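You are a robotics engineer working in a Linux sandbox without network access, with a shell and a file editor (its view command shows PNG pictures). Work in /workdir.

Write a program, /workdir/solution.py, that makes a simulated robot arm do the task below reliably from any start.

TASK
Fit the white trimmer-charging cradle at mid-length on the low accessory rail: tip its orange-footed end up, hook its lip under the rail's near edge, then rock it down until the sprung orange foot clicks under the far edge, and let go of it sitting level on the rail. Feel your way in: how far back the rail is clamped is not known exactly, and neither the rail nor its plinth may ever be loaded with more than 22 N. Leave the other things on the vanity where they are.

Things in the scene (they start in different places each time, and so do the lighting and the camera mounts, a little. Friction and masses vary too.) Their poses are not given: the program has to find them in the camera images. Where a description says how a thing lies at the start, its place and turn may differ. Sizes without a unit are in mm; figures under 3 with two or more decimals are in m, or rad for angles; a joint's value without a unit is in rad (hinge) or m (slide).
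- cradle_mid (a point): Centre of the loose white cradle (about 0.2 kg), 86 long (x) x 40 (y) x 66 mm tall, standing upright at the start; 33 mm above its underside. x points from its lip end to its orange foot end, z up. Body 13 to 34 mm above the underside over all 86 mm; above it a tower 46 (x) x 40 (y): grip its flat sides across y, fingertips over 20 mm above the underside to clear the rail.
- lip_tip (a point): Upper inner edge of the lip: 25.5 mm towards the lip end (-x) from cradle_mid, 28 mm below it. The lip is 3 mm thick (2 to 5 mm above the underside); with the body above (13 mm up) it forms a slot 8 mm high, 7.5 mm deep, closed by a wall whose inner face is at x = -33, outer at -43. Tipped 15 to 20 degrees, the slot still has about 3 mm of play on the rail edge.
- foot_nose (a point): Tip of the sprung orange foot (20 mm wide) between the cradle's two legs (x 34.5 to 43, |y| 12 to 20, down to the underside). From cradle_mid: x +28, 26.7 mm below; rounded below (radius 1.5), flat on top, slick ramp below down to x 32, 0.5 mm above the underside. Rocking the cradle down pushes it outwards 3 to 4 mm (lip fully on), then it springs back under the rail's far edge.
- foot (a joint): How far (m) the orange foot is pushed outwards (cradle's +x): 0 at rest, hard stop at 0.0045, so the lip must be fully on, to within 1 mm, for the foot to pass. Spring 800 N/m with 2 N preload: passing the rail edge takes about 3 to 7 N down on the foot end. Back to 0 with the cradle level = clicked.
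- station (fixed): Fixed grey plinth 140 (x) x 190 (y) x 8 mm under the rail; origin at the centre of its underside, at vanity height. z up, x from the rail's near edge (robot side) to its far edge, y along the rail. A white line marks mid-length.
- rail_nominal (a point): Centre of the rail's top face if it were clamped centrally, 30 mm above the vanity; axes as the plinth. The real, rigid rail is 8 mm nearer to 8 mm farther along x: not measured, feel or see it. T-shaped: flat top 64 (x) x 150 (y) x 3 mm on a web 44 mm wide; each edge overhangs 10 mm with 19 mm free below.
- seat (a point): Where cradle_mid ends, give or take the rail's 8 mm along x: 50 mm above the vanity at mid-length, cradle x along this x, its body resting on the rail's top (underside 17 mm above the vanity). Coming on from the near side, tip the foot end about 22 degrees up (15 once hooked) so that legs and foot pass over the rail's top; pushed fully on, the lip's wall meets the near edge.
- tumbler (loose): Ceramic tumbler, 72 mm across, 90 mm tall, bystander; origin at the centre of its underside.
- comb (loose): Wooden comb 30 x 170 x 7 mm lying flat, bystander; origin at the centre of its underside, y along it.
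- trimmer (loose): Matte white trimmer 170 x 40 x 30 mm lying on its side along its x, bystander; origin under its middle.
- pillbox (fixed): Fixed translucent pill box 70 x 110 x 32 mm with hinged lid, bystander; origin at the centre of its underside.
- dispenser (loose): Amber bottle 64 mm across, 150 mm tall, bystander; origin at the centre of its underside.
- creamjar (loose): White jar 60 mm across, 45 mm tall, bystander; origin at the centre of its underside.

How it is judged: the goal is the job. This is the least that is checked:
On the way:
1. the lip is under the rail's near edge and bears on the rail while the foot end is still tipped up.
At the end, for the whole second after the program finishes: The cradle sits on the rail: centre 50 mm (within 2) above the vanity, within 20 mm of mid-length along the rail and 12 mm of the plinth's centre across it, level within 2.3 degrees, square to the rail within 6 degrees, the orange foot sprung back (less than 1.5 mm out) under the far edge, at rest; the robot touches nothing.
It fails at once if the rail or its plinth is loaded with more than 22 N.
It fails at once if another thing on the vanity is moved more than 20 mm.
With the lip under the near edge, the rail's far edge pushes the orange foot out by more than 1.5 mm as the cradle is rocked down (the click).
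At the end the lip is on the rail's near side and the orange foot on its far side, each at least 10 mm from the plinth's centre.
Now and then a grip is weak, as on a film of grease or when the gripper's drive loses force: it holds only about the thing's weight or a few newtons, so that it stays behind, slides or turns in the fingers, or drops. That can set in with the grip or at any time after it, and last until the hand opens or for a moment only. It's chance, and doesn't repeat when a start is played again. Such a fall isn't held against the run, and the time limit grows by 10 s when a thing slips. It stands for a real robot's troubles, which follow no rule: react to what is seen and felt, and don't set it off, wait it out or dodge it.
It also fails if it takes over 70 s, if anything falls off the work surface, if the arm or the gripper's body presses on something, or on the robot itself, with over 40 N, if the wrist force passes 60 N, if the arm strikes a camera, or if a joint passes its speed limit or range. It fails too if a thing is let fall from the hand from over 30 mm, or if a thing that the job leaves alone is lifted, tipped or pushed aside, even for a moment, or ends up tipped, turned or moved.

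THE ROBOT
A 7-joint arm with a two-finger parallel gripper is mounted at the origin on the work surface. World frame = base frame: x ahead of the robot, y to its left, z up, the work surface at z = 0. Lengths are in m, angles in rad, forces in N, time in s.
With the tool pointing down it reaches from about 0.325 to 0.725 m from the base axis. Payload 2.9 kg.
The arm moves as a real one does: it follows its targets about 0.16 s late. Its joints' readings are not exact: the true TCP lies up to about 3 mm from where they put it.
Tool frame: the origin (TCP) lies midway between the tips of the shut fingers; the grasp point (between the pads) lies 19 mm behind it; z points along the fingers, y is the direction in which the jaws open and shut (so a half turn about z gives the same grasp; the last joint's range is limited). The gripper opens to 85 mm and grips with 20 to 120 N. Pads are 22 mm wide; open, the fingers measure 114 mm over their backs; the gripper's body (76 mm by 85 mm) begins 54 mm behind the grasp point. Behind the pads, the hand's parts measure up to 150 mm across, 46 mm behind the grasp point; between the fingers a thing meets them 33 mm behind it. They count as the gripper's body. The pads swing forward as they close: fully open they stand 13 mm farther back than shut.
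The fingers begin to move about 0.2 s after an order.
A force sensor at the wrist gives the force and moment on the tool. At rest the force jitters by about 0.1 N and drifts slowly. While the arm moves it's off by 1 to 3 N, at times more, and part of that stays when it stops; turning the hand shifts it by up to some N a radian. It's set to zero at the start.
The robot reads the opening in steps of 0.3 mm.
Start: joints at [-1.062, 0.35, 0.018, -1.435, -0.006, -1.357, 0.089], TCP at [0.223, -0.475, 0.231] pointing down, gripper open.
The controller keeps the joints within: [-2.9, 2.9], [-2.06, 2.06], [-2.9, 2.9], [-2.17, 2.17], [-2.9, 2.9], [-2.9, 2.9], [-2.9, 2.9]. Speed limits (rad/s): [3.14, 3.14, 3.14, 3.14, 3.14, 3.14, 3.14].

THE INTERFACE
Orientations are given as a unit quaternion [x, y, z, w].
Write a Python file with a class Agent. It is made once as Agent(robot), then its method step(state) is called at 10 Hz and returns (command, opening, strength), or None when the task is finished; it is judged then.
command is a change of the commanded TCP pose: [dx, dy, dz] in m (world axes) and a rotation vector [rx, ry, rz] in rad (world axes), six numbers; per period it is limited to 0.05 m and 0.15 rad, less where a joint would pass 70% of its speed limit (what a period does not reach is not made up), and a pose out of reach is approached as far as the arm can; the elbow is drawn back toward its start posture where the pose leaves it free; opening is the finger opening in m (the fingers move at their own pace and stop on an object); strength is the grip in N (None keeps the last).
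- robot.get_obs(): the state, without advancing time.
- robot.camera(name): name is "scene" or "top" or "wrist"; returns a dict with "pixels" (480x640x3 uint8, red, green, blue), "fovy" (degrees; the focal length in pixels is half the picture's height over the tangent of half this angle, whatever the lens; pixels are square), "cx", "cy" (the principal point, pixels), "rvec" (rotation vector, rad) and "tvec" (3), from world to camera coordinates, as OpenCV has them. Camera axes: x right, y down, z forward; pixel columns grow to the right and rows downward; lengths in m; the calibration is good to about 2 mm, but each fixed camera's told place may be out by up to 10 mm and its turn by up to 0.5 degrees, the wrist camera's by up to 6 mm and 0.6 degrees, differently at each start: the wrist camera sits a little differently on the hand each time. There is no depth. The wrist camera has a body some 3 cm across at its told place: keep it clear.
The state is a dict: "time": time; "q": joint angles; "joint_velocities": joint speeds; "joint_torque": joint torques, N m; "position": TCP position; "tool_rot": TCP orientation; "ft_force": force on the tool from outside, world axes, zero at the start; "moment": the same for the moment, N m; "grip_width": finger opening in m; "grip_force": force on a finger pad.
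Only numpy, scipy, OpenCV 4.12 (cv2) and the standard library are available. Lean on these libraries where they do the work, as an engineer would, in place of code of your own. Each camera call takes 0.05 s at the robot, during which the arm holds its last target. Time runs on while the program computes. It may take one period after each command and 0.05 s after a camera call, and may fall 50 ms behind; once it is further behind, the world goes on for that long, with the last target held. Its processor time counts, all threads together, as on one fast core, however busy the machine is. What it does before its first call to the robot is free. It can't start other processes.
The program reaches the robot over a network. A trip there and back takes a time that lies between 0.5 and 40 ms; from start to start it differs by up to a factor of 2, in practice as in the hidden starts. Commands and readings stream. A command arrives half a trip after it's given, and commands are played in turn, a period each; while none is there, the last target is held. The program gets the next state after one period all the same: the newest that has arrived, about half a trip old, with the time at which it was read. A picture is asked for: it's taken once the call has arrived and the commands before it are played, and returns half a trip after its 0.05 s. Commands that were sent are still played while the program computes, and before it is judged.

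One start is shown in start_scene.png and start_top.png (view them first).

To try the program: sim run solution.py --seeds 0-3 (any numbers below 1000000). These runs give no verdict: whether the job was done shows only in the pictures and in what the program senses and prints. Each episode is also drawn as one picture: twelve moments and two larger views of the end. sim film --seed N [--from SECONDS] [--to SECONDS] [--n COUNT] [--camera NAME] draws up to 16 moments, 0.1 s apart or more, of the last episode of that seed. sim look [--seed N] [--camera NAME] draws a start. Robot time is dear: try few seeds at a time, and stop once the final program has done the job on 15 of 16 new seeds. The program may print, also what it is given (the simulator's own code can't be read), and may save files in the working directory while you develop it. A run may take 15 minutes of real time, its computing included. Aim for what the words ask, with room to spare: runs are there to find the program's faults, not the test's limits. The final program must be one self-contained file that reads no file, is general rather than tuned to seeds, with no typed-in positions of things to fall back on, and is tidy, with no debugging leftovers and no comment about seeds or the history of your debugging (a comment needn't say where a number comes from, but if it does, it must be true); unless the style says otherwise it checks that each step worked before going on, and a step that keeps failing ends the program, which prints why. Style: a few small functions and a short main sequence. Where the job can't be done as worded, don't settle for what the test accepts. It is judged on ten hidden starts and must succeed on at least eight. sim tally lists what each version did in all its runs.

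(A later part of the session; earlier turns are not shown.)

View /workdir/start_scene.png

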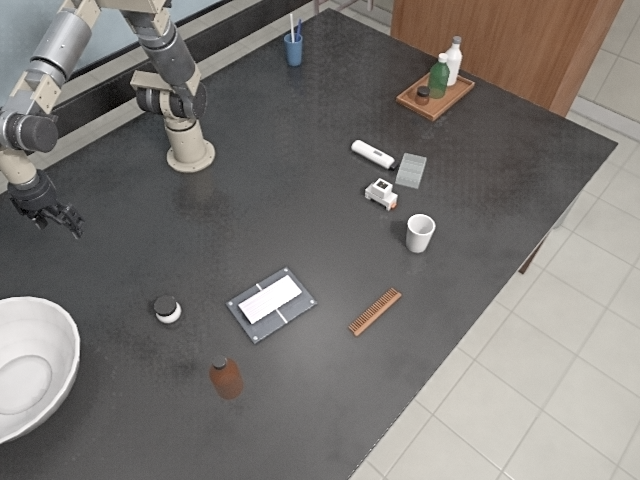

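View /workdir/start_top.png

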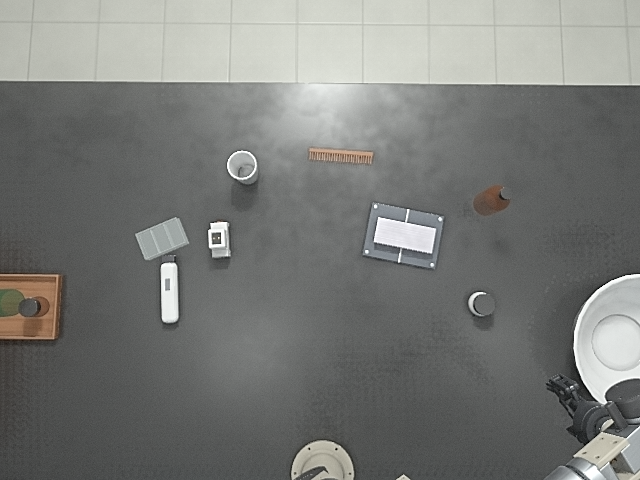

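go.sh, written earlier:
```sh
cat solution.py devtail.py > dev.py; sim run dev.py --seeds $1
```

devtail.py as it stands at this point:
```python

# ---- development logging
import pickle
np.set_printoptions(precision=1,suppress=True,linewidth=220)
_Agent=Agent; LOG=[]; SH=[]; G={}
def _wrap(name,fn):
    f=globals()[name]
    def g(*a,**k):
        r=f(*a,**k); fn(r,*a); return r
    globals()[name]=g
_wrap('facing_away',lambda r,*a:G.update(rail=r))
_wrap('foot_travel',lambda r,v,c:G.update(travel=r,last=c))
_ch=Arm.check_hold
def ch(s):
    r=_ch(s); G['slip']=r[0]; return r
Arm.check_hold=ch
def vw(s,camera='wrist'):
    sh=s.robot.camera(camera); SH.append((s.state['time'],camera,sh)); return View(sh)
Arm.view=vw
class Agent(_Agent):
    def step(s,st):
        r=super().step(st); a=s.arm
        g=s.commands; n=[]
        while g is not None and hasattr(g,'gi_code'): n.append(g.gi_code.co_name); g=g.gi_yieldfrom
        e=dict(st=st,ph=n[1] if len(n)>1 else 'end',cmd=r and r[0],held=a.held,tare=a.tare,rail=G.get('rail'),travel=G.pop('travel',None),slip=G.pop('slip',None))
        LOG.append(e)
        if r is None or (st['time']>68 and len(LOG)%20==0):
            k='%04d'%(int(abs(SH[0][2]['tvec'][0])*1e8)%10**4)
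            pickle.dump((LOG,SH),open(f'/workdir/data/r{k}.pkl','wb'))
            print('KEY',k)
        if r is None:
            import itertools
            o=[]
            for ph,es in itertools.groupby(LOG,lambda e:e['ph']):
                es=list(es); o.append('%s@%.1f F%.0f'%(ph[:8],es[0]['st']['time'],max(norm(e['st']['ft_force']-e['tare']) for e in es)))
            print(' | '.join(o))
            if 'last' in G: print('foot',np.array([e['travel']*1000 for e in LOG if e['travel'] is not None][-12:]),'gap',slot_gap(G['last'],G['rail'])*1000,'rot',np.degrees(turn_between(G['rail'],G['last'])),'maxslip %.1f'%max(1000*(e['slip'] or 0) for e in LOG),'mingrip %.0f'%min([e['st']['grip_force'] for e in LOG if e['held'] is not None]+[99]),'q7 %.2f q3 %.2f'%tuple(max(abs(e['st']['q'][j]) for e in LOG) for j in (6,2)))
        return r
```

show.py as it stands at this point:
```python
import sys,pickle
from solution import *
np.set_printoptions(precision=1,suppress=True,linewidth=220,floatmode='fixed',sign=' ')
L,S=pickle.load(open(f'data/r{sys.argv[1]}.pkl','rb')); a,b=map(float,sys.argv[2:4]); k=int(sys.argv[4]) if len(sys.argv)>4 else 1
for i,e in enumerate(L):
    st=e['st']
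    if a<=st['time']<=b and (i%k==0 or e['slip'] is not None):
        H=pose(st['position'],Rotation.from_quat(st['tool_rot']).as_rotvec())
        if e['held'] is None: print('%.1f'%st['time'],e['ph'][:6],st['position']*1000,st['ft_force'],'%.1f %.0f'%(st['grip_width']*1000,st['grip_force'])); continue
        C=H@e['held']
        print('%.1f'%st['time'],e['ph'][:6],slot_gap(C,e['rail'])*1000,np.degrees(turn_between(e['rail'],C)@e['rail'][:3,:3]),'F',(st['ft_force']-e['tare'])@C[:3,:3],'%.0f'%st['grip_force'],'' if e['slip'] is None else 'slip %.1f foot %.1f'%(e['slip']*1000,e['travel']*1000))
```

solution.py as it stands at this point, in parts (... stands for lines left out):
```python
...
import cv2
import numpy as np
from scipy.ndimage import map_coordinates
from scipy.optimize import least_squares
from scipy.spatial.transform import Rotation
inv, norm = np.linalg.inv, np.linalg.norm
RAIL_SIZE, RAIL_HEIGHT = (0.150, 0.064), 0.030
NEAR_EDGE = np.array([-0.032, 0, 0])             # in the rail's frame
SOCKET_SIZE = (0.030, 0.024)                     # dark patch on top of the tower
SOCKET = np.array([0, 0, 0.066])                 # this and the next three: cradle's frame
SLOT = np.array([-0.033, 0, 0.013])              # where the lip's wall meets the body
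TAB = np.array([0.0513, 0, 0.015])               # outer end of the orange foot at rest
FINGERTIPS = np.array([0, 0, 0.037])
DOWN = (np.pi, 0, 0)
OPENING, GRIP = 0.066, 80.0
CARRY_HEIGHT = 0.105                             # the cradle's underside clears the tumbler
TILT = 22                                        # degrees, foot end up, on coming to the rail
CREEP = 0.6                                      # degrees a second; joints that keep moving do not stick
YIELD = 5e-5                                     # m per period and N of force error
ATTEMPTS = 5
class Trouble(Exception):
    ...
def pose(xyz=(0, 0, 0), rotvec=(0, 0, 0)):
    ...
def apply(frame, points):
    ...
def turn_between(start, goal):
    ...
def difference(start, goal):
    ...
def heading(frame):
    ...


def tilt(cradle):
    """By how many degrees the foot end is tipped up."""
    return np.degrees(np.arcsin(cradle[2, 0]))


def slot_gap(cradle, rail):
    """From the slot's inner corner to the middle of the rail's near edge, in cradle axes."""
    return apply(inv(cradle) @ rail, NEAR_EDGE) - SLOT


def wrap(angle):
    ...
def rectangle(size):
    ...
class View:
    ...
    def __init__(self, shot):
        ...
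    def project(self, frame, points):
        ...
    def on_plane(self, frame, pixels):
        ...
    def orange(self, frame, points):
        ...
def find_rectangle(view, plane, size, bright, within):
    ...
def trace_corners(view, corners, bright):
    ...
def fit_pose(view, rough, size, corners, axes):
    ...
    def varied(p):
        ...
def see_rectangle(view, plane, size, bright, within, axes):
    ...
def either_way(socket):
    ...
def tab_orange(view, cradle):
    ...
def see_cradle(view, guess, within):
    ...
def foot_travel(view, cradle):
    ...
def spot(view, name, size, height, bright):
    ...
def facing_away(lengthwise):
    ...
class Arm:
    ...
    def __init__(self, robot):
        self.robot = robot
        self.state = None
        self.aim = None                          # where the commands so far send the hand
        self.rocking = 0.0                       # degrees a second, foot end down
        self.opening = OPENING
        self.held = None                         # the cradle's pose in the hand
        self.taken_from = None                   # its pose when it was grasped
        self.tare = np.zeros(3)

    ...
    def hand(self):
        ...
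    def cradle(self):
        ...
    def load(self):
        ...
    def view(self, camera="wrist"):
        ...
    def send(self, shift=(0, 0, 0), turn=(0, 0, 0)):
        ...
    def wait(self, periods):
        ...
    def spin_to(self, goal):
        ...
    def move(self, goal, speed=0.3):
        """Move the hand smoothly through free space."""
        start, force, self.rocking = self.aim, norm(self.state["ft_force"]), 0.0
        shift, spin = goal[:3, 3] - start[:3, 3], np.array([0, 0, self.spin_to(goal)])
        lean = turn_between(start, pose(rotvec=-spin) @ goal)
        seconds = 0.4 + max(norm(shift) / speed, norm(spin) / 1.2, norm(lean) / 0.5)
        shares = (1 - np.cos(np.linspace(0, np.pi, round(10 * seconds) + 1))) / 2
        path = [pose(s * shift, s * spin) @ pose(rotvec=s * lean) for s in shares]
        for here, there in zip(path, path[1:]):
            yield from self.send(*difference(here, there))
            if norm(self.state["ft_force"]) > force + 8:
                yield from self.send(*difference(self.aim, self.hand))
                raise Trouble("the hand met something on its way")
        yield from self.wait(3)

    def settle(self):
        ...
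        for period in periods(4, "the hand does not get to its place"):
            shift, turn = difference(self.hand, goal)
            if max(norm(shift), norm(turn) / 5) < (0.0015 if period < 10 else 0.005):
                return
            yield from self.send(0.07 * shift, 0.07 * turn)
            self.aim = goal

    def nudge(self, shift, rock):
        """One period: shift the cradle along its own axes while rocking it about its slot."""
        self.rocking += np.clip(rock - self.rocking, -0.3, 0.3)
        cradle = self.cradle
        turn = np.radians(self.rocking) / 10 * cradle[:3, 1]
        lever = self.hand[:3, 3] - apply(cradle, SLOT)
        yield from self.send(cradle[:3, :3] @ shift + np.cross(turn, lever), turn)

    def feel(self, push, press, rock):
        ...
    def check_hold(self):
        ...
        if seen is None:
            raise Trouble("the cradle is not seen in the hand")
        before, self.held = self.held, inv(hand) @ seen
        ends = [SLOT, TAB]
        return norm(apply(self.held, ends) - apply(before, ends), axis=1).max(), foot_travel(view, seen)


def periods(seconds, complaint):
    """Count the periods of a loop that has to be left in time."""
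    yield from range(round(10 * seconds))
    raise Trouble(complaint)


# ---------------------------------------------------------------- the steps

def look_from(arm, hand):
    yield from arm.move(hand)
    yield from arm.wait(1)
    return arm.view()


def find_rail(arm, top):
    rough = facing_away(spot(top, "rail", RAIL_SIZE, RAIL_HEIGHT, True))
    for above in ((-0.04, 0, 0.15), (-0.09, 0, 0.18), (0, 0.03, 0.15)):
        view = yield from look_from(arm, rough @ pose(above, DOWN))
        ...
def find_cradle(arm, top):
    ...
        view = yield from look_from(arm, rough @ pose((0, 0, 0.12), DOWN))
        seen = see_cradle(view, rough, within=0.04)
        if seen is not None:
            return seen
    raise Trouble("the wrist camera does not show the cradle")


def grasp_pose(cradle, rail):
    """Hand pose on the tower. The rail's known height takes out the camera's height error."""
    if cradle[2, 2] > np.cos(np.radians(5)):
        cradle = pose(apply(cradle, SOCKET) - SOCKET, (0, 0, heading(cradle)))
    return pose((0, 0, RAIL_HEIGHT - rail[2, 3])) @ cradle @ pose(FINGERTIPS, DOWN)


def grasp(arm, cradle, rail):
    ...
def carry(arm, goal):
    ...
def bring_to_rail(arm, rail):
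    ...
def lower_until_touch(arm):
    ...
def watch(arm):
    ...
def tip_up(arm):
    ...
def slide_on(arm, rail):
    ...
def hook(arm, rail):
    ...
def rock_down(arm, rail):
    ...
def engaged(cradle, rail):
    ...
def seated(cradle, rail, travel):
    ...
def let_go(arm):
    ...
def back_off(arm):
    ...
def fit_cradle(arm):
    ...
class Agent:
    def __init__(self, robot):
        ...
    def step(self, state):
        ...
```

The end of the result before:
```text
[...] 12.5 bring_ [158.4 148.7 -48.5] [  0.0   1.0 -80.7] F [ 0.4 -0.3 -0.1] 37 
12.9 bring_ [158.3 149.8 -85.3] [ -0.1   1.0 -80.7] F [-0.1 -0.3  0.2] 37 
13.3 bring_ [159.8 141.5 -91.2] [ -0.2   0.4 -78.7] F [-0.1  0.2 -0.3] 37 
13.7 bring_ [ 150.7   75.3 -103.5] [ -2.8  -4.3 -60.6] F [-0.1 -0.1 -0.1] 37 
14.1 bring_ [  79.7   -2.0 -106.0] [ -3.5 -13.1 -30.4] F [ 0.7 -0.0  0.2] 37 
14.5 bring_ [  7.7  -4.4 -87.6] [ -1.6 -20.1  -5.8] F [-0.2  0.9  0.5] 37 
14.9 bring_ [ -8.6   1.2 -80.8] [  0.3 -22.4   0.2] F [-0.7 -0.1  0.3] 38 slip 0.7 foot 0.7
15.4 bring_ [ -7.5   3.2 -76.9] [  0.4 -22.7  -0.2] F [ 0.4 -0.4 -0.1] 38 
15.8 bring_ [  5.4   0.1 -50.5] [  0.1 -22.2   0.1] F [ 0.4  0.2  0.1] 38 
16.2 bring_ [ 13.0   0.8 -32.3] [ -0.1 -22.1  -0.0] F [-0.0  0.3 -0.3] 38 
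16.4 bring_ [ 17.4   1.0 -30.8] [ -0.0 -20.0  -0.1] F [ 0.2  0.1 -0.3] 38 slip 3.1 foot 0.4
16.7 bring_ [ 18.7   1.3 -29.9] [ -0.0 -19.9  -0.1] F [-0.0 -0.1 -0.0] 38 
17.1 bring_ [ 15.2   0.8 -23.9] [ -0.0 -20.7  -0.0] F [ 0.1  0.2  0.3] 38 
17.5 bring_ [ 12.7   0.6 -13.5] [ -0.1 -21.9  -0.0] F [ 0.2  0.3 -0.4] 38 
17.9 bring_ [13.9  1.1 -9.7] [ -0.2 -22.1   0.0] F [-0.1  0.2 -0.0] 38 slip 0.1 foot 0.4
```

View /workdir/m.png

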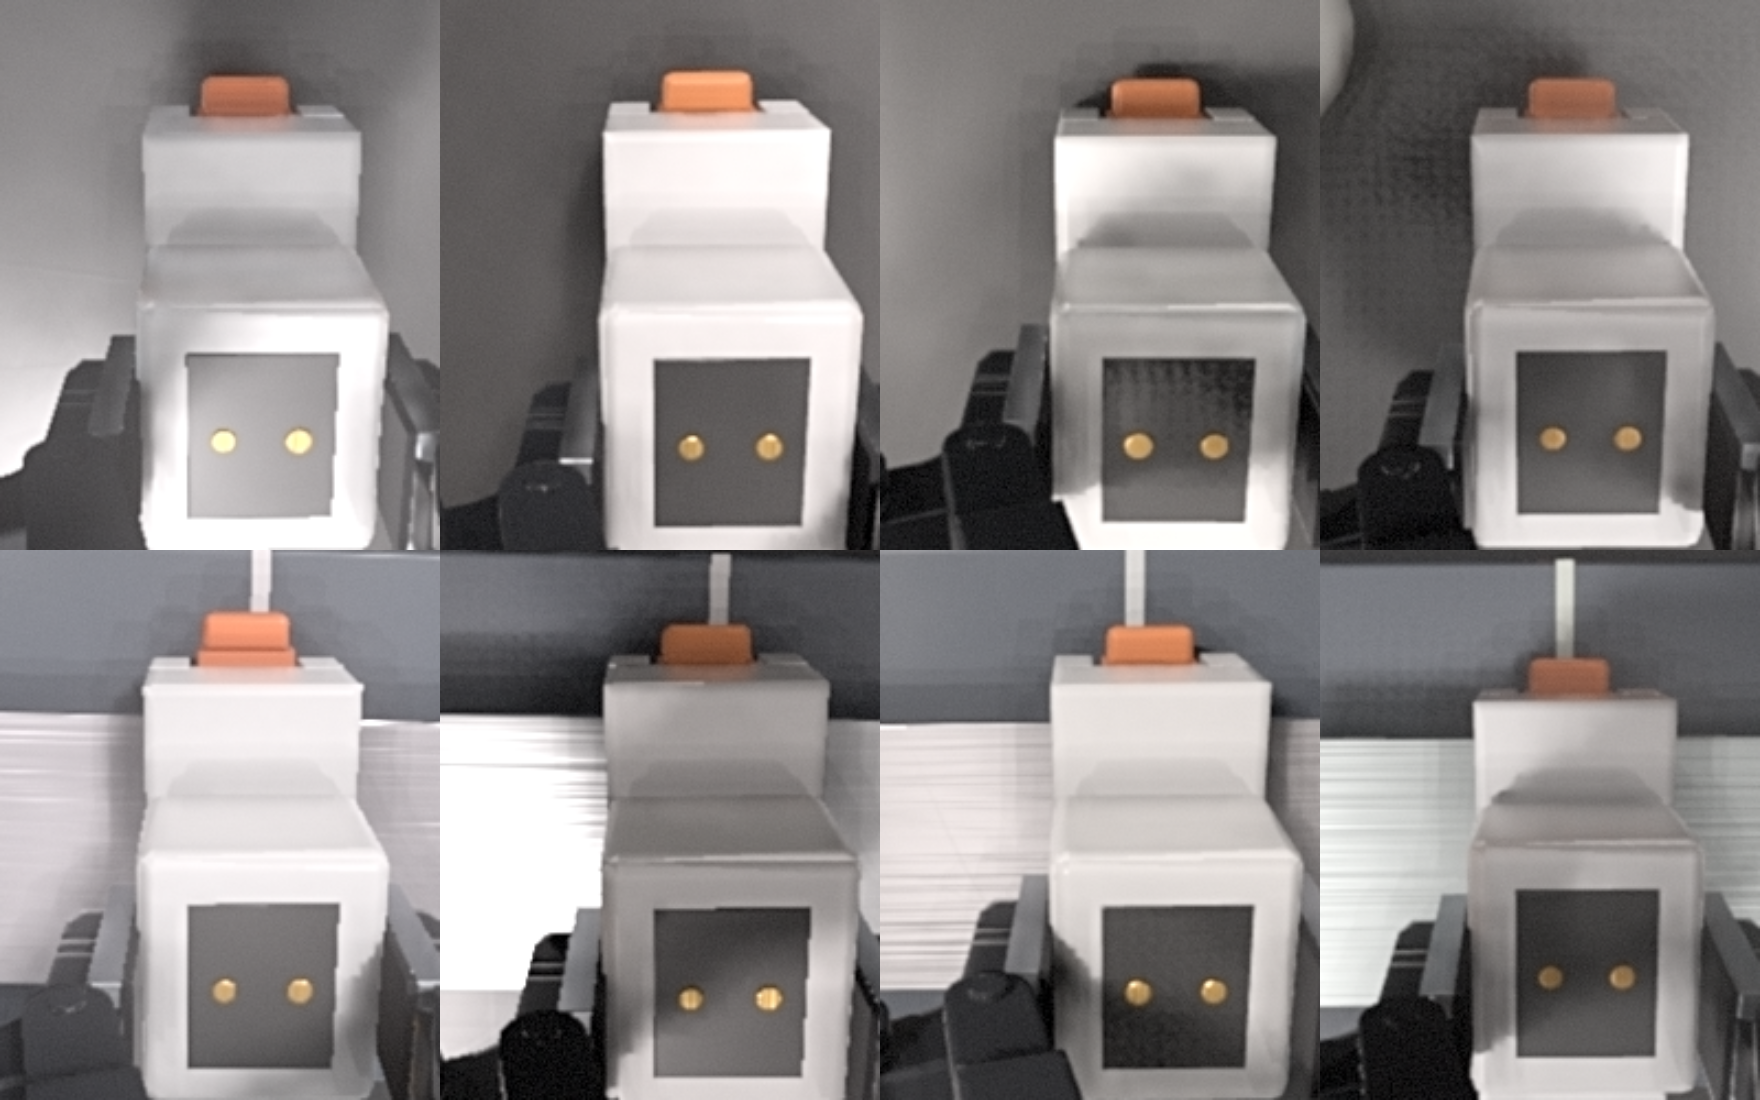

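```bash
cd /workdir; cat > t4.py <<'E'
from solution import *
import pickle
np.set_printoptions(precision=1,suppress=True,linewidth=220)
for k in ('0826','1194','21','2953'):
    L,S=pickle.load(open(f'data/r{k}.pkl','rb')); o=[]
    for t,cam,sh in S[3:]:
        st=[e for e in L if e['st']['time']==t][0]['st']; v=View(sh)
        H=pose(st['position'],Rotation.from_quat(st['tool_rot']).as_rotvec())
        c=see_cradle(v,H@inv(pose(FINGERTIPS,DOWN)),.03)
        if c is None: c=see_cradle(v,pose(H[:3,3]*(1,1,0)),.1)
        if c is None: o.append(np.nan); continue
        g=v.orange(c,TAB+np.outer(np.arange(-.014,.010,.0001),(1,0,0)))
        o.append(np.count_nonzero(g>.55*g.max())/10)
    print(k,np.array(o))
E
python3 t4.py
```

```text
0826 [ 9.1  9.1  9.1  7.9  7.7  7.6  7.6  7.5  7.7  7.6  7.5  7.5  7.3  7.4  7.6  7.9  9.5 10.8 10.7  8.1]
1194 [ 9.3  9.1  9.1  8.2  8.2  8.1  7.9  7.9  8.1  8.2  7.9  8.2  7.9  7.9  8.   8.2  8.9 10.9 11.2  9.   9.2]
21 [ 9.4  9.7  9.2  9.   8.   7.8  7.8  7.6  7.7  7.6  7.9  7.5  8.1  7.6  7.7  7.9  7.9  7.8  8.   7.9  8.   8.   8.1  8.1  8.1  8.1  8.2  8.2  9.  10.2 10.3  8.4  8.4  8.3  8.4  8.3  8.6]
2953 [ 9.   9.3  9.4  7.8  7.7  7.4  7.9  7.6  7.7  7.6  7.7  8.   7.8  7.7  7.9  7.9  8.4  9.9 11.  10.9  8.4  8.1]
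```

```bash
cd /workdir; python3 - <<'E'
s=open('solution.py').read()
def rep(a,b,new):
    global s
    i=s.index(a); j=s.index(b,i); s=s[:i]+new+s[j:]
def sub(a,b):
    global s
    assert a in s,a; s=s.replace(a,b)
sub("0.4 + max(norm(shift) / speed, norm(spin) / 1.2, norm(lean) / 0.5)","max(0.4 + norm(shift) / speed, 0.2 + norm(spin) / 0.93, 0.4 + norm(lean) / 0.5)")
sub("        self.tare = np.zeros(3)\n","        self.hand_in_camera = None               # the hand's pose in the wrist camera's frame\n        self.tare = np.zeros(3)                  # wrist force with the cradle hanging free\n")
rep("    def nudge(","def periods",'''    def nudge(self, shift, rock, swing=0.0):
        """One period: shift the cradle along its own axes while rocking it about its slot."""
        self.rocking += np.clip(rock - self.rocking, -0.3, 0.3)
        cradle = self.cradle
        turn = np.radians(self.rocking) / 10 * cradle[:3, 1] + (0, 0, swing)
        lever = self.hand[:3, 3] - apply(cradle, SLOT)
        yield from self.send(cradle[:3, :3] @ shift + np.cross(turn, lever), turn)

    def feel(self, push, press, rock, swing=0.0):
        """One period of seeking a force of `push` along the cradle's x and `press` along its -z."""
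        load = self.load
        excess = load * (1 - 10 / max(norm(load), 10))  # gives way faster to what is over 10 N
        yield from self.nudge(YIELD * (load + (push, 0, -press) + 2 * excess), rock, swing)

    def view_held(self):
        """A wrist picture, and where the held cradle ought to be as it was taken."""
        view = self.view()
        return view, inv(view.from_world) @ self.hand_in_camera @ self.held

    def slipped(self, view, expected):
        """Whether the cradle has moved in the fingers; if so, its new pose is adopted."""
        seen = see_cradle(view, expected, within=0.03)
        if seen is None:
            if tab_orange(view, expected) < 0.1:  # glare can hide the socket, but not the foot
                raise Trouble("the cradle is not seen in the hand")
            return False
        change, ends = inv(expected) @ seen, np.array([SLOT, TAB])
        if norm((apply(change, ends) - ends)[:, ::2], axis=1).max() < 0.0022:
            return False
        self.held = self.held @ change
        return True


''')
sub("def slot_gap(",'''def levelled(cradle):
    """The cradle's pose when it is known to stand level."""
    return pose(apply(cradle, SOCKET) - SOCKET, (0, 0, heading(cradle)))


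def slot_gap(''')
rep("def grasp_pose","class Agent",'''def at_rest(cradle, rail):
    """The seen pose, made exactly level if the cradle stands on the vanity."""
    standing = cradle[2, 3] < rail[2, 3] - RAIL_HEIGHT + 0.008 and cradle[2, 2] > 0.995
    return levelled(cradle) if standing else cradle


def grasp_pose(cradle, rail):
    """Hand pose on the tower. The rail's known height takes out the camera's height error."""
    return pose((0, 0, RAIL_HEIGHT - rail[2, 3])) @ at_rest(cradle, rail) @ pose(FINGERTIPS, DOWN)


def second_look(view, cradle):
    seen = see_cradle(view, cradle, within=0.03)
    return cradle if seen is None else seen


def back_off(arm):
    if arm.hand[2, 3] < 0.1:
        yield from arm.move(arm.hand @ pose((0, 0, -0.065)), speed=0.1)


def grasp(arm, cradle, rail):
    if norm(difference(arm.hand, grasp_pose(cradle, rail))[0]) > 0.025:
        yield from back_off(arm)
        yield from arm.move(grasp_pose(cradle, rail) @ pose((0, 0, -0.065)))
        cradle = second_look(arm.view(), cradle)
    yield from arm.move(grasp_pose(cradle, rail), speed=0.07)
    yield from arm.settle()
    arm.opening = 0.0
    yield from arm.wait(7)
    if abs(arm.state["grip_width"] - 0.04) > 0.004:
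        raise Trouble("the fingers did not close on the tower")
    if arm.state["grip_force"] < 0.7 * GRIP:
        raise Trouble("the grip is weak")
    view = arm.view()
    arm.hand_in_camera = view.from_world @ arm.hand
    arm.taken_from = at_rest(second_look(view, cradle), rail)
    arm.held = inv(arm.hand) @ arm.taken_from


def carry(arm, rest):
    """Hold the cradle 20 mm over a pose, going above the other things unless it is close by."""
    if norm(rest[:2, 3] - arm.cradle[:2, 3]) > 0.06:
        for place, speed in ((arm.cradle, 0.2), (rest, 0.25)):
            overhead = pose((0, 0, CARRY_HEIGHT - place[2, 3])) @ place
            yield from arm.move(overhead @ inv(arm.held), speed)
        arm.slipped(*arm.view_held())
    for _ in range(3):
        yield from arm.move(rest @ pose((0, 0, 0.02)) @ inv(arm.held), speed=0.08)
        yield from arm.settle()
        if not arm.slipped(*arm.view_held()):
            break
    arm.tare = yield from arm.wait(3)


def watch(arm, period):
    """Now and then, make sure that the grip holds."""
    if period % 8 == 7 and arm.slipped(*arm.view_held()):
        raise Trouble("the cradle slips in the fingers")


def lower(arm, rest):
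    """Lower the cradle until something bears it, slowly where that is expected."""
    grip = arm.state["grip_force"]
    for period in periods(8, "nothing is felt under the cradle"):
        if arm.load[2] > 1.3:
            return
        if period % 8 == 7 or abs(arm.state["grip_force"] - grip) > 3:
            arm.slipped(*arm.view_held())
        grip = arm.state["grip_force"]
        clearance = (inv(rest) @ arm.cradle)[2, 3]
        yield from arm.nudge((0, 0, -np.clip(0.15 * (clearance - 0.003), 0.0002, 0.0013)), CREEP)


def bring_to_rail(arm, rail):
    """Lift the cradle and lay it, tipped, on the near edge with its lip short of that edge."""
    yield from arm.move(arm.aim @ pose((0, 0, -0.02)), speed=0.08)
    if arm.slipped(*arm.view_held()):
        raise Trouble("the cradle slipped as it was lifted")
    rest = rail @ pose(NEAR_EDGE, (0, -np.radians(TILT), 0)) @ pose(-SLOT - (0.0145, 0, 0))
    yield from carry(arm, rest)
    yield from lower(arm, rest)
    if not engaged(arm.cradle, rail):
        raise Trouble("the cradle did not come down on the near edge")


def tip_up(arm, rail):
    """Raise the foot end, and square the cradle, if it lies too flat on the rail."""
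    for period in periods(8, "the foot end does not come up"):
        if tilt(arm.cradle) > 17:
            return
        skew = wrap(heading(rail) - heading(arm.cradle))
        yield from arm.feel(push=2, press=1, rock=-2, swing=0.08 * skew)
        watch(arm, period)


def slide_on(arm, rail):
    """Slide the tipped body over the near edge until the lip's wall meets it."""
    firm = 0
    for period in periods(13, "the lip's wall does not meet the rail"):
        yield from arm.feel(push=8, press=2, rock=CREEP if tilt(arm.cradle) > 16 else 0)
        watch(arm, period)
        firm = firm + 1 if -arm.load[0] > max(3.5, arm.load[2]) else 0
        if firm >= 3 and slot_gap(arm.cradle, rail)[0] < 0.005:
            return


def hook(arm, rail):
    """Raise the cradle steadily until its lip bears on the underside of the near edge."""
    start = slot_gap(arm.cradle, rail)[2]
    for period in periods(7, "the lip does not bear on the rail"):
        rock = 1.0 if tilt(arm.cradle) > 13 else 0
        yield from arm.feel(push=2.5, press=min(arm.load[2], 0) - 2.5, rock=rock)
        watch(arm, period)
        if start - slot_gap(arm.cradle, rail)[2] > 0.007:
            raise Trouble("the lip is not under the rail")
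        if -arm.load[2] > 1.2 + 0.3 * abs(arm.load[0]):
            yield from arm.nudge((0, 0, -0.0003), rock)  # takes back the target's lead
            return


def rock_down(arm):
    """Turn the cradle level about its slot, keeping the lip on, until the foot springs back."""
    farthest = -np.inf
    for period in periods(8, "the foot does not click"):
        angle = tilt(arm.cradle)
        yield from arm.feel(push=3.5, press=3 if angle > 8 else 6, rock=min(3.5, angle + 1.5))
        if period % 5 == 4:
            view, cradle = arm.view_held()
            if arm.slipped(view, cradle):
                raise Trouble("the cradle slips in the fingers")
            travel = foot_travel(view, cradle)
            farthest = max(farthest, travel)
            if travel < farthest - 0.0016 and angle < 1.2:
                return


def engaged(cradle, rail):
    """Whether the cradle lies on the near edge at mid-length, so that it can be slid on."""
    along, aside, up = slot_gap(cradle, rail)
    square = cradle[:3, 1] @ rail[:3, 1] > np.cos(np.radians(6))
    return square and -0.004 < along < 0.03 and abs(aside) < 0.012 and abs(up) < 0.006


def seated(view, cradle, rail):
    in_place = np.all(np.abs(slot_gap(levelled(cradle), rail)) < (0.006, 0.018, 0.004))
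    aligned = norm(turn_between(cradle, rail)) < np.radians(5)
    return in_place and aligned and foot_travel(view, levelled(cradle)) < 0.002


def let_go(arm, rail):
    """Open the hand; a cradle that is in the air is first put back where it was taken."""
    try:
        if arm.held is not None and norm(slot_gap(arm.cradle, rail) / (0.035, 0.03, 0.01)) > 1:
            if norm(difference(arm.cradle, arm.taken_from)[0]) > 0.03:
                yield from carry(arm, arm.taken_from)
            arm.tare = yield from arm.wait(2)
            if arm.cradle[2, 3] > arm.taken_from[2, 3] + 0.004:
                yield from lower(arm, arm.taken_from)
    except Trouble as trouble:
        print(f"While setting down: {trouble}")
    arm.held, arm.opening = None, OPENING
    yield from arm.wait(7)


def find_again(arm, parked):
    """Find the released cradle: below the hand, or else with the arm out of the way."""
    cradle = see_cradle(arm.view(), pose((*arm.hand[:2, 3], 0.01)), within=0.2)
    if cradle is not None:
        return cradle
    yield from back_off(arm)
    yield from arm.move(pose((0, 0, parked[2, 3] - arm.aim[2, 3])) @ arm.aim)
    yield from arm.move(parked)
    return (yield from find_cradle(arm, arm.view("top")))


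def fit_cradle(arm):
    """The main sequence."""
    parked, top = arm.hand, arm.view("top")
    rail = yield from find_rail(arm, top)
    cradle = yield from find_cradle(arm, top)
    for _ in range(ATTEMPTS):
        try:
            yield from grasp(arm, cradle, rail)
            if not engaged(arm.cradle, rail):
                yield from bring_to_rail(arm, rail)
            if tilt(arm.cradle) > 6:  # any lower, and the foot is already on its way past the edge
                yield from tip_up(arm, rail)
                yield from slide_on(arm, rail)
                yield from hook(arm, rail)
            yield from rock_down(arm)
        except Trouble as trouble:
            print(f"At {arm.state['time']:.1f} s: {trouble}")
        yield from let_go(arm, rail)
        cradle = yield from find_again(arm, parked)
        if seated(arm.view(), cradle, rail):
            yield from back_off(arm)
            print("The cradle sits on the rail with its foot sprung back.")
            return
    raise Trouble(f"the cradle is not on the rail after {ATTEMPTS} attempts")


''')
sub('''def look_from(arm, hand):
''','''def look_from(arm, hand):
    """A wrist picture from a hand pose. From far away, the hand stays above the tall things."""
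    if norm(difference(arm.aim, hand)[0]) > 0.45 and hand[2, 3] < 0.17:
        yield from arm.move(pose((0, 0, 0.18 - hand[2, 3])) @ hand)
''')
open('solution.py','w').write(s)

d=open('devtail.py').read()
i=d.index("_ch=Arm"); j=d.index("def vw")
d=d[:i]+'''_sl=Arm.slipped
def sl(s,v,e):
    G.pop('seen',None); r=_sl(s,v,e); seen=G.get('seen'); ends=np.array([SLOT,TAB])
    G['slip']=.0999 if seen is None else norm((apply(inv(e)@seen,ends)-ends)[:,::2],axis=1).max(); return r
Arm.slipped=sl
_wrap('see_cradle',lambda r,*a:G.update(seen=r))
'''+d[j:]
d=d.replace("pickle.dump((LOG,SH),","pickle.dump((LOG,SH[:1]+SH[1:][-55:]),").replace("(st['time']>68 and len(LOG)%20==0)","(st['time']>67 and st['time']%10>7.5 and len(LOG)%15==0)")
d=d.replace("turn_between(G['rail'],G['last'])","turn_between(G['rail'],G['last'] if G.get('seen') is None else G['seen'])")
open('devtail.py','w').write(d)
t=open('show.py').read().replace("e['travel']*1000","(e['travel'] or 0)*1000"); open('show.py','w').write(t)
E
rm data/r0748.pkl; sh go.sh 21; sh go.sh 15; sh go.sh 2-3
```

```text
seed 21: ran (37.18 s)
  peaks (forces smoothed over 0.04 s; joint_speed as a share of its limit): {'wrist_N': 9.04, 'joint_speed': 0.44}
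  printed:
    The cradle sits on the rail with its foot sprung back.
    KEY 0748
    find_rai@0.0 F2 | find_cra@3.9 F2 | grasp@6.1 F7 | bring_to@10.4 F9 | slide_on@21.0 F6 | hook@25.7 F6 | rock_dow@27.8 F9 | let_go@33.5 F10 | back_off@34.3 F2 | end@35.9 F2
    foot [0.3 0.4 0.4 0.3 1.4 2.6 2.8 2.8 0.3 0.6 0.9] gap [0.7 1.8 0.1] rot [ 0.6  0.3 -0.3] maxslip 1.6 mingrip 83 q7 1.86 q3 0.35
seed 21 drawn, picture: /workdir/pics/film_10_21.png
1 run
seed 15: ran (41.36 s)
  peaks (forces smoothed over 0.04 s; joint_speed as a share of its limit): {'wrist_N': 11.11, 'joint_speed': 0.46}
  printed:
    At 10.3 s: the grip is weak
    The cradle sits on the rail with its foot sprung back.
    KEY 0826
    find_rai@0.0 F2 | find_cra@2.5 F1 | grasp@6.0 F5 | let_go@10.3 F4 | grasp@11.0 F2 | bring_to@12.7 F3 | slide_on@24.6 F8 | hook@29.9 F6 | rock_dow@32.5 F10 | let_go@37.7 F10 | back_off@38.5 F2 | end@40.0 F2
    foot [1.  1.  1.  1.1 2.3 3.6 3.9 3.8 1.1 0.3] gap [-1.1 -5.6 -0.4] rot [1.5 1.  0.7] maxslip 2.2 mingrip 82 q7 2.00 q3 0.75
seed 15 drawn, picture: /workdir/pics/film_11_15.png
1 run
seed 2: ran (38.19 s)
  peaks (forces smoothed over 0.04 s; joint_speed as a share of its limit): {'wrist_N': 8.41, 'joint_speed': 0.19}
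  printed:
    The cradle sits on the rail with its foot sprung back.
    KEY 1635
    find_rai@0.0 F2 | find_cra@1.8 F2 | grasp@5.3 F3 | bring_to@9.6 F4 | slide_on@22.2 F7 | hook@26.7 F6 | rock_dow@29.5 F9 | let_go@34.6 F10 | back_off@35.3 F3 | end@36.9 F2
    foot [0.5 0.5 0.5 0.9 2.4 2.9 2.8 0.3 0.2 0.5] gap [0.9 0.5 0.2] rot [ 0.3  0.2 -0.2] maxslip 1.4 mingrip 84 q7 0.66 q3 0.42
seed 3: ran (35.37 s)
  peaks (forces smoothed over 0.04 s; joint_speed as a share of its limit): {'wrist_N': 8.58, 'joint_speed': 0.18}
  printed:
    The cradle sits on the rail with its foot sprung back.
    KEY 8062
    find_rai@0.0 F2 | find_cra@2.5 F2 | grasp@4.5 F2 | bring_to@8.8 F4 | slide_on@19.3 F6 | hook@23.6 F5 | rock_dow@26.1 F9 | let_go@31.7 F10 | back_off@32.5 F3 | end@34.0 F3
    foot [0.7 0.7 0.5 0.4 1.3 2.5 2.4 2.3 0.  0.2 0.2] gap [0.7 0.6 0.3] rot [0.4 0.8 0.1] maxslip 0.8 mingrip 84 q7 0.79 q3 0.45
seed 2 drawn, picture: /workdir/pics/film_13_2.png
seed 3 drawn, picture: /workdir/pics/film_13_3.png
2 run
```

```bash
cd /workdir; python3 - <<'E'
s=open('solution.py').read()
def sub(a,b):
    global s
    assert a in s,a; s=s.replace(a,b)
sub('''    """A wrist picture from a hand pose. From far away, the hand stays above the tall things."""
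    if norm(difference(arm.aim, hand)[0]) > 0.45 and hand[2, 3] < 0.17:
        yield from arm.move(pose((0, 0, 0.18 - hand[2, 3])) @ hand)
''','')
sub("farthest - 0.0016","farthest - 0.0013"); sub("< 0.0022","< 0.0028")
open('solution.py','w').write(s)
E
python3 show.py 1635 14 23 3
cat > inj.py <<'E'
_feel=Arm.feel; DONE=[]
def feel(s,*a,**k):
    yield from _feel(s,*a,**k)
    if not DONE and tilt(s.cradle)<ANG: DONE.append(1); raise Trouble('INJECTED')
Arm.feel=feel
E
for p in "4 16.8" "5 9" "6 4"; do set -- $p; (cat solution.py devtail.py inj.py; echo "ANG=$2") > devi.py; sim run devi.py --seeds $1; done
```

```text
14.2 bring_ [-12.3 -13.9 -81.4] [  0.3 -21.4   1.2] F [-1.2 -0.8 -1.7] 84 
14.5 bring_ [-16.0   1.6 -78.6] [ -0.1 -22.1  -0.1] F [-0.7 -0.2 -2.2] 84 
14.6 bring_ [-16.9   1.2 -78.0] [ -0.1 -22.2  -0.1] F [-0.8  0.3 -1.9] 84 slip 0.6 foot 0.0
14.9 bring_ [-19.0   0.9 -77.0] [ -0.1 -22.3  -0.0] F [-0.9  0.0 -2.2] 84 
15.2 bring_ [-13.5   2.6 -67.5] [ -0.3 -22.3   0.1] F [-1.3  0.2 -1.9] 84 
15.5 bring_ [ -1.2   1.5 -47.1] [ -0.2 -22.2   0.0] F [-0.8 -0.1 -1.5] 84 
15.8 bring_ [  9.3   1.3 -28.7] [ -0.2 -22.2   0.0] F [-0.9  0.6 -1.8] 84 
16.1 bring_ [ 13.1   1.3 -21.9] [ -0.2 -22.2   0.0] F [-0.9  0.1 -1.8] 84 
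16.4 bring_ [ 13.4   1.2 -21.3] [ -0.2 -22.2   0.0] F [-0.7 -0.0 -1.8] 84 
16.7 bring_ [ 13.6   1.0 -21.0] [ -0.1 -22.2   0.0] F [-0.8  0.1 -2.1] 84 
16.8 bring_ [ 13.7   0.9 -20.9] [ -0.1 -22.2  -0.0] F [-0.7  0.0 -2.0] 84 slip 0.5 foot 0.0
17.0 bring_ [ 13.8   0.9 -20.8] [ -0.1 -22.1  -0.0] F [-0.8 -0.1 -2.2] 84 
17.3 bring_ [ 14.3   0.5 -20.0] [ -0.1 -22.1   0.0] F [-0.1  0.2  0.2] 84 
17.6 bring_ [ 15.8   0.2 -16.1] [ -0.0 -21.8  -0.0] F [ 0.1 -0.2  0.0] 84 
17.8 bring_ [ 17.0  -0.0 -13.2] [ -0.0 -21.6  -0.0] F [-0.6  0.4 -0.0] 84 slip 0.5 foot 0.0
18.0 bring_ [ 15.2   0.4 -11.7] [ -0.1 -21.6  -0.0] F [-0.1 -0.0  0.1] 84 
18.3 bring_ [14.3  0.7 -8.6] [ -0.1 -21.6  -0.0] F [ 0.2  0.5  0.2] 84 
18.6 bring_ [14.1  0.7 -5.8] [ -0.1 -21.4   0.0] F [-0.3  0.1 -0.0] 84 
18.7 bring_ [14.0  0.6 -5.2] [ -0.1 -21.4   0.0] F [-0.0  0.2  0.1] 84 slip 0.5 foot 0.0
19.0 bring_ [13.8  0.4 -4.2] [ -0.0 -21.3  -0.1] F [-0.2  0.5 -0.1] 84 
19.3 bring_ [13.4  1.2 -3.5] [ -0.1 -21.2  -0.1] F [-0.2  0.1 -0.0] 84 
19.6 bring_ [13.9  1.3 -2.9] [ -0.1 -20.9  -0.1] F [-0.2  0.3 -0.2] 84 slip 0.5 foot 0.0
19.9 bring_ [14.2  1.2 -2.3] [ -0.1 -20.7  -0.1] F [-0.2  0.4 -0.2] 84 
20.2 bring_ [14.1  0.9 -1.6] [ -0.1 -20.5  -0.0] F [-0.3  0.2 -0.3] 84 
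20.4 bring_ [14.1  0.8 -1.2] [ -0.1 -20.4  -0.0] F [-0.2  0.1 -0.1] 84 slip 0.5 foot 0.0
20.6 bring_ [14.1  0.7 -0.9] [ -0.1 -20.3   0.0] F [-0.1  0.2 -0.2] 84 
20.9 bring_ [14.0  0.5 -0.3] [ -0.1 -20.1   0.0] F [-0.2 -0.0 -0.1] 84 
21.2 bring_ [ 13.9   0.2   0.4] [ -0.1 -20.0   0.1] F [-0.3  0.2  0.1] 84 
21.3 bring_ [ 13.9   0.1   0.6] [ -0.1 -19.9   0.1] F [-0.3  0.3 -0.1] 84 slip 0.5 foot 0.0
21.6 bring_ [ 14.0   0.3   1.0] [ -0.1 -19.8   0.1] F [-0.3  0.0 -0.1] 84 
21.9 bring_ [ 14.1   0.7   1.6] [ -0.1 -19.6   0.0] F [ 0.2 -0.1  0.0] 84 
22.2 slide_ [ 14.1   0.7   2.1] [ -0.1 -19.4  -0.0] F [-0.1  0.4  2.9] 84 
22.5 slide_ [ 13.6   1.0   2.2] [ -0.1 -19.2  -0.0] F [-1.1  0.3  6.5] 84 
22.8 slide_ [ 12.5   1.0   2.1] [ -0.1 -19.1  -0.0] F [-0.4 -0.5  2.3] 84 
23.0 slide_ [ 11.8   0.7   2.0] [ -0.1 -18.9  -0.0] F [-0.2 -0.1  0.7] 84 slip 0.5 foot 0.0
seed 4: ran (54.14 s)
  peaks (forces smoothed over 0.04 s; joint_speed as a share of its limit): {'wrist_N': 10.07, 'joint_speed': 0.25}
  printed:
    At 26.7 s: INJECTED
    The cradle sits on the rail with its foot sprung back.
    KEY 6587
    find_rai@0.0 F3 | find_cra@2.1 F2 | grasp@5.3 F3 | bring_to@9.6 F4 | slide_on@21.4 F6 | hook@26.5 F6 | let_go@26.7 F6 | find_aga@27.4 F4 | grasp@34.1 F2 | tip_up@38.0 F7 | slide_on@42.2 F5 | hook@42.8 F8 | rock_dow@44.2 F9 | let_go@50.5 F7 | back_off@51.3 F2 | end@52.8 F2
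    foot [ 0.4  0.5  0.5  0.8  0.4  1.   2.3  3.2  3.1  0.4  0.4 -0.4] gap [-0.6  0.  -0.8] rot [0.3 0.1 0.6] maxslip 99.9 mingrip 81 q7 1.59 q3 0.47
seed 4 drawn, picture: /workdir/pics/film_14_4.png
1 run
seed 5: ran (51.97 s)
  peaks (forces smoothed over 0.04 s; joint_speed as a share of its limit): {'wrist_N': 10.81, 'joint_speed': 0.26}
  printed:
    At 10.1 s: the grip is weak
    At 33.0 s: INJECTED
    The cradle sits on the rail with its foot sprung back.
    KEY 2529
    find_rai@0.0 F2 | find_cra@3.5 F2 | grasp@5.8 F2 | let_go@10.1 F3 | grasp@10.8 F1 | bring_to@13.1 F4 | slide_on@23.4 F7 | hook@28.1 F6 | rock_dow@30.5 F5 | let_go@33.0 F6 | grasp@33.7 F5 | tip_up@35.4 F6 | slide_on@40.4 F6 | hook@41.2 F8 | rock_dow@42.5 F9 | let_go@48.3 F7 | back_off@49.1 F2 | end@50.6 F2
    foot [1.  0.3 0.4 0.4 0.5 0.5 1.5 3.  3.2 2.9 0.7 0.6] gap [0.6 4.  0.1] rot [ 0.8  0.5 -0.2] maxslip 1.7 mingrip 81 q7 0.98 q3 0.38
seed 5 drawn, picture: /workdir/pics/film_15_5.png
1 run
seed 6: ran (36.96 s)
  peaks (forces smoothed over 0.04 s; joint_speed as a share of its limit): {'wrist_N': 13.59, 'joint_speed': 0.31}
  printed:
    At 33.4 s: INJECTED
    The cradle sits on the rail with its foot sprung back.
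    KEY 7912
    find_rai@0.0 F2 | find_cra@2.2 F2 | grasp@5.5 F4 | bring_to@9.8 F4 | slide_on@21.8 F7 | hook@26.5 F6 | rock_dow@29.2 F12 | let_go@33.4 F7 | back_off@34.1 F3 | end@35.6 F2
    foot [0.6 0.6 0.6 0.8 2.  3.1 3.  0.3] gap [-0.   1.3 -0.1] rot [ 1.3  0.5 -0.4] maxslip 1.1 mingrip 83 q7 2.07 q3 0.48
seed 6 drawn, picture: /workdir/pics/film_16_6.png
1 run
```

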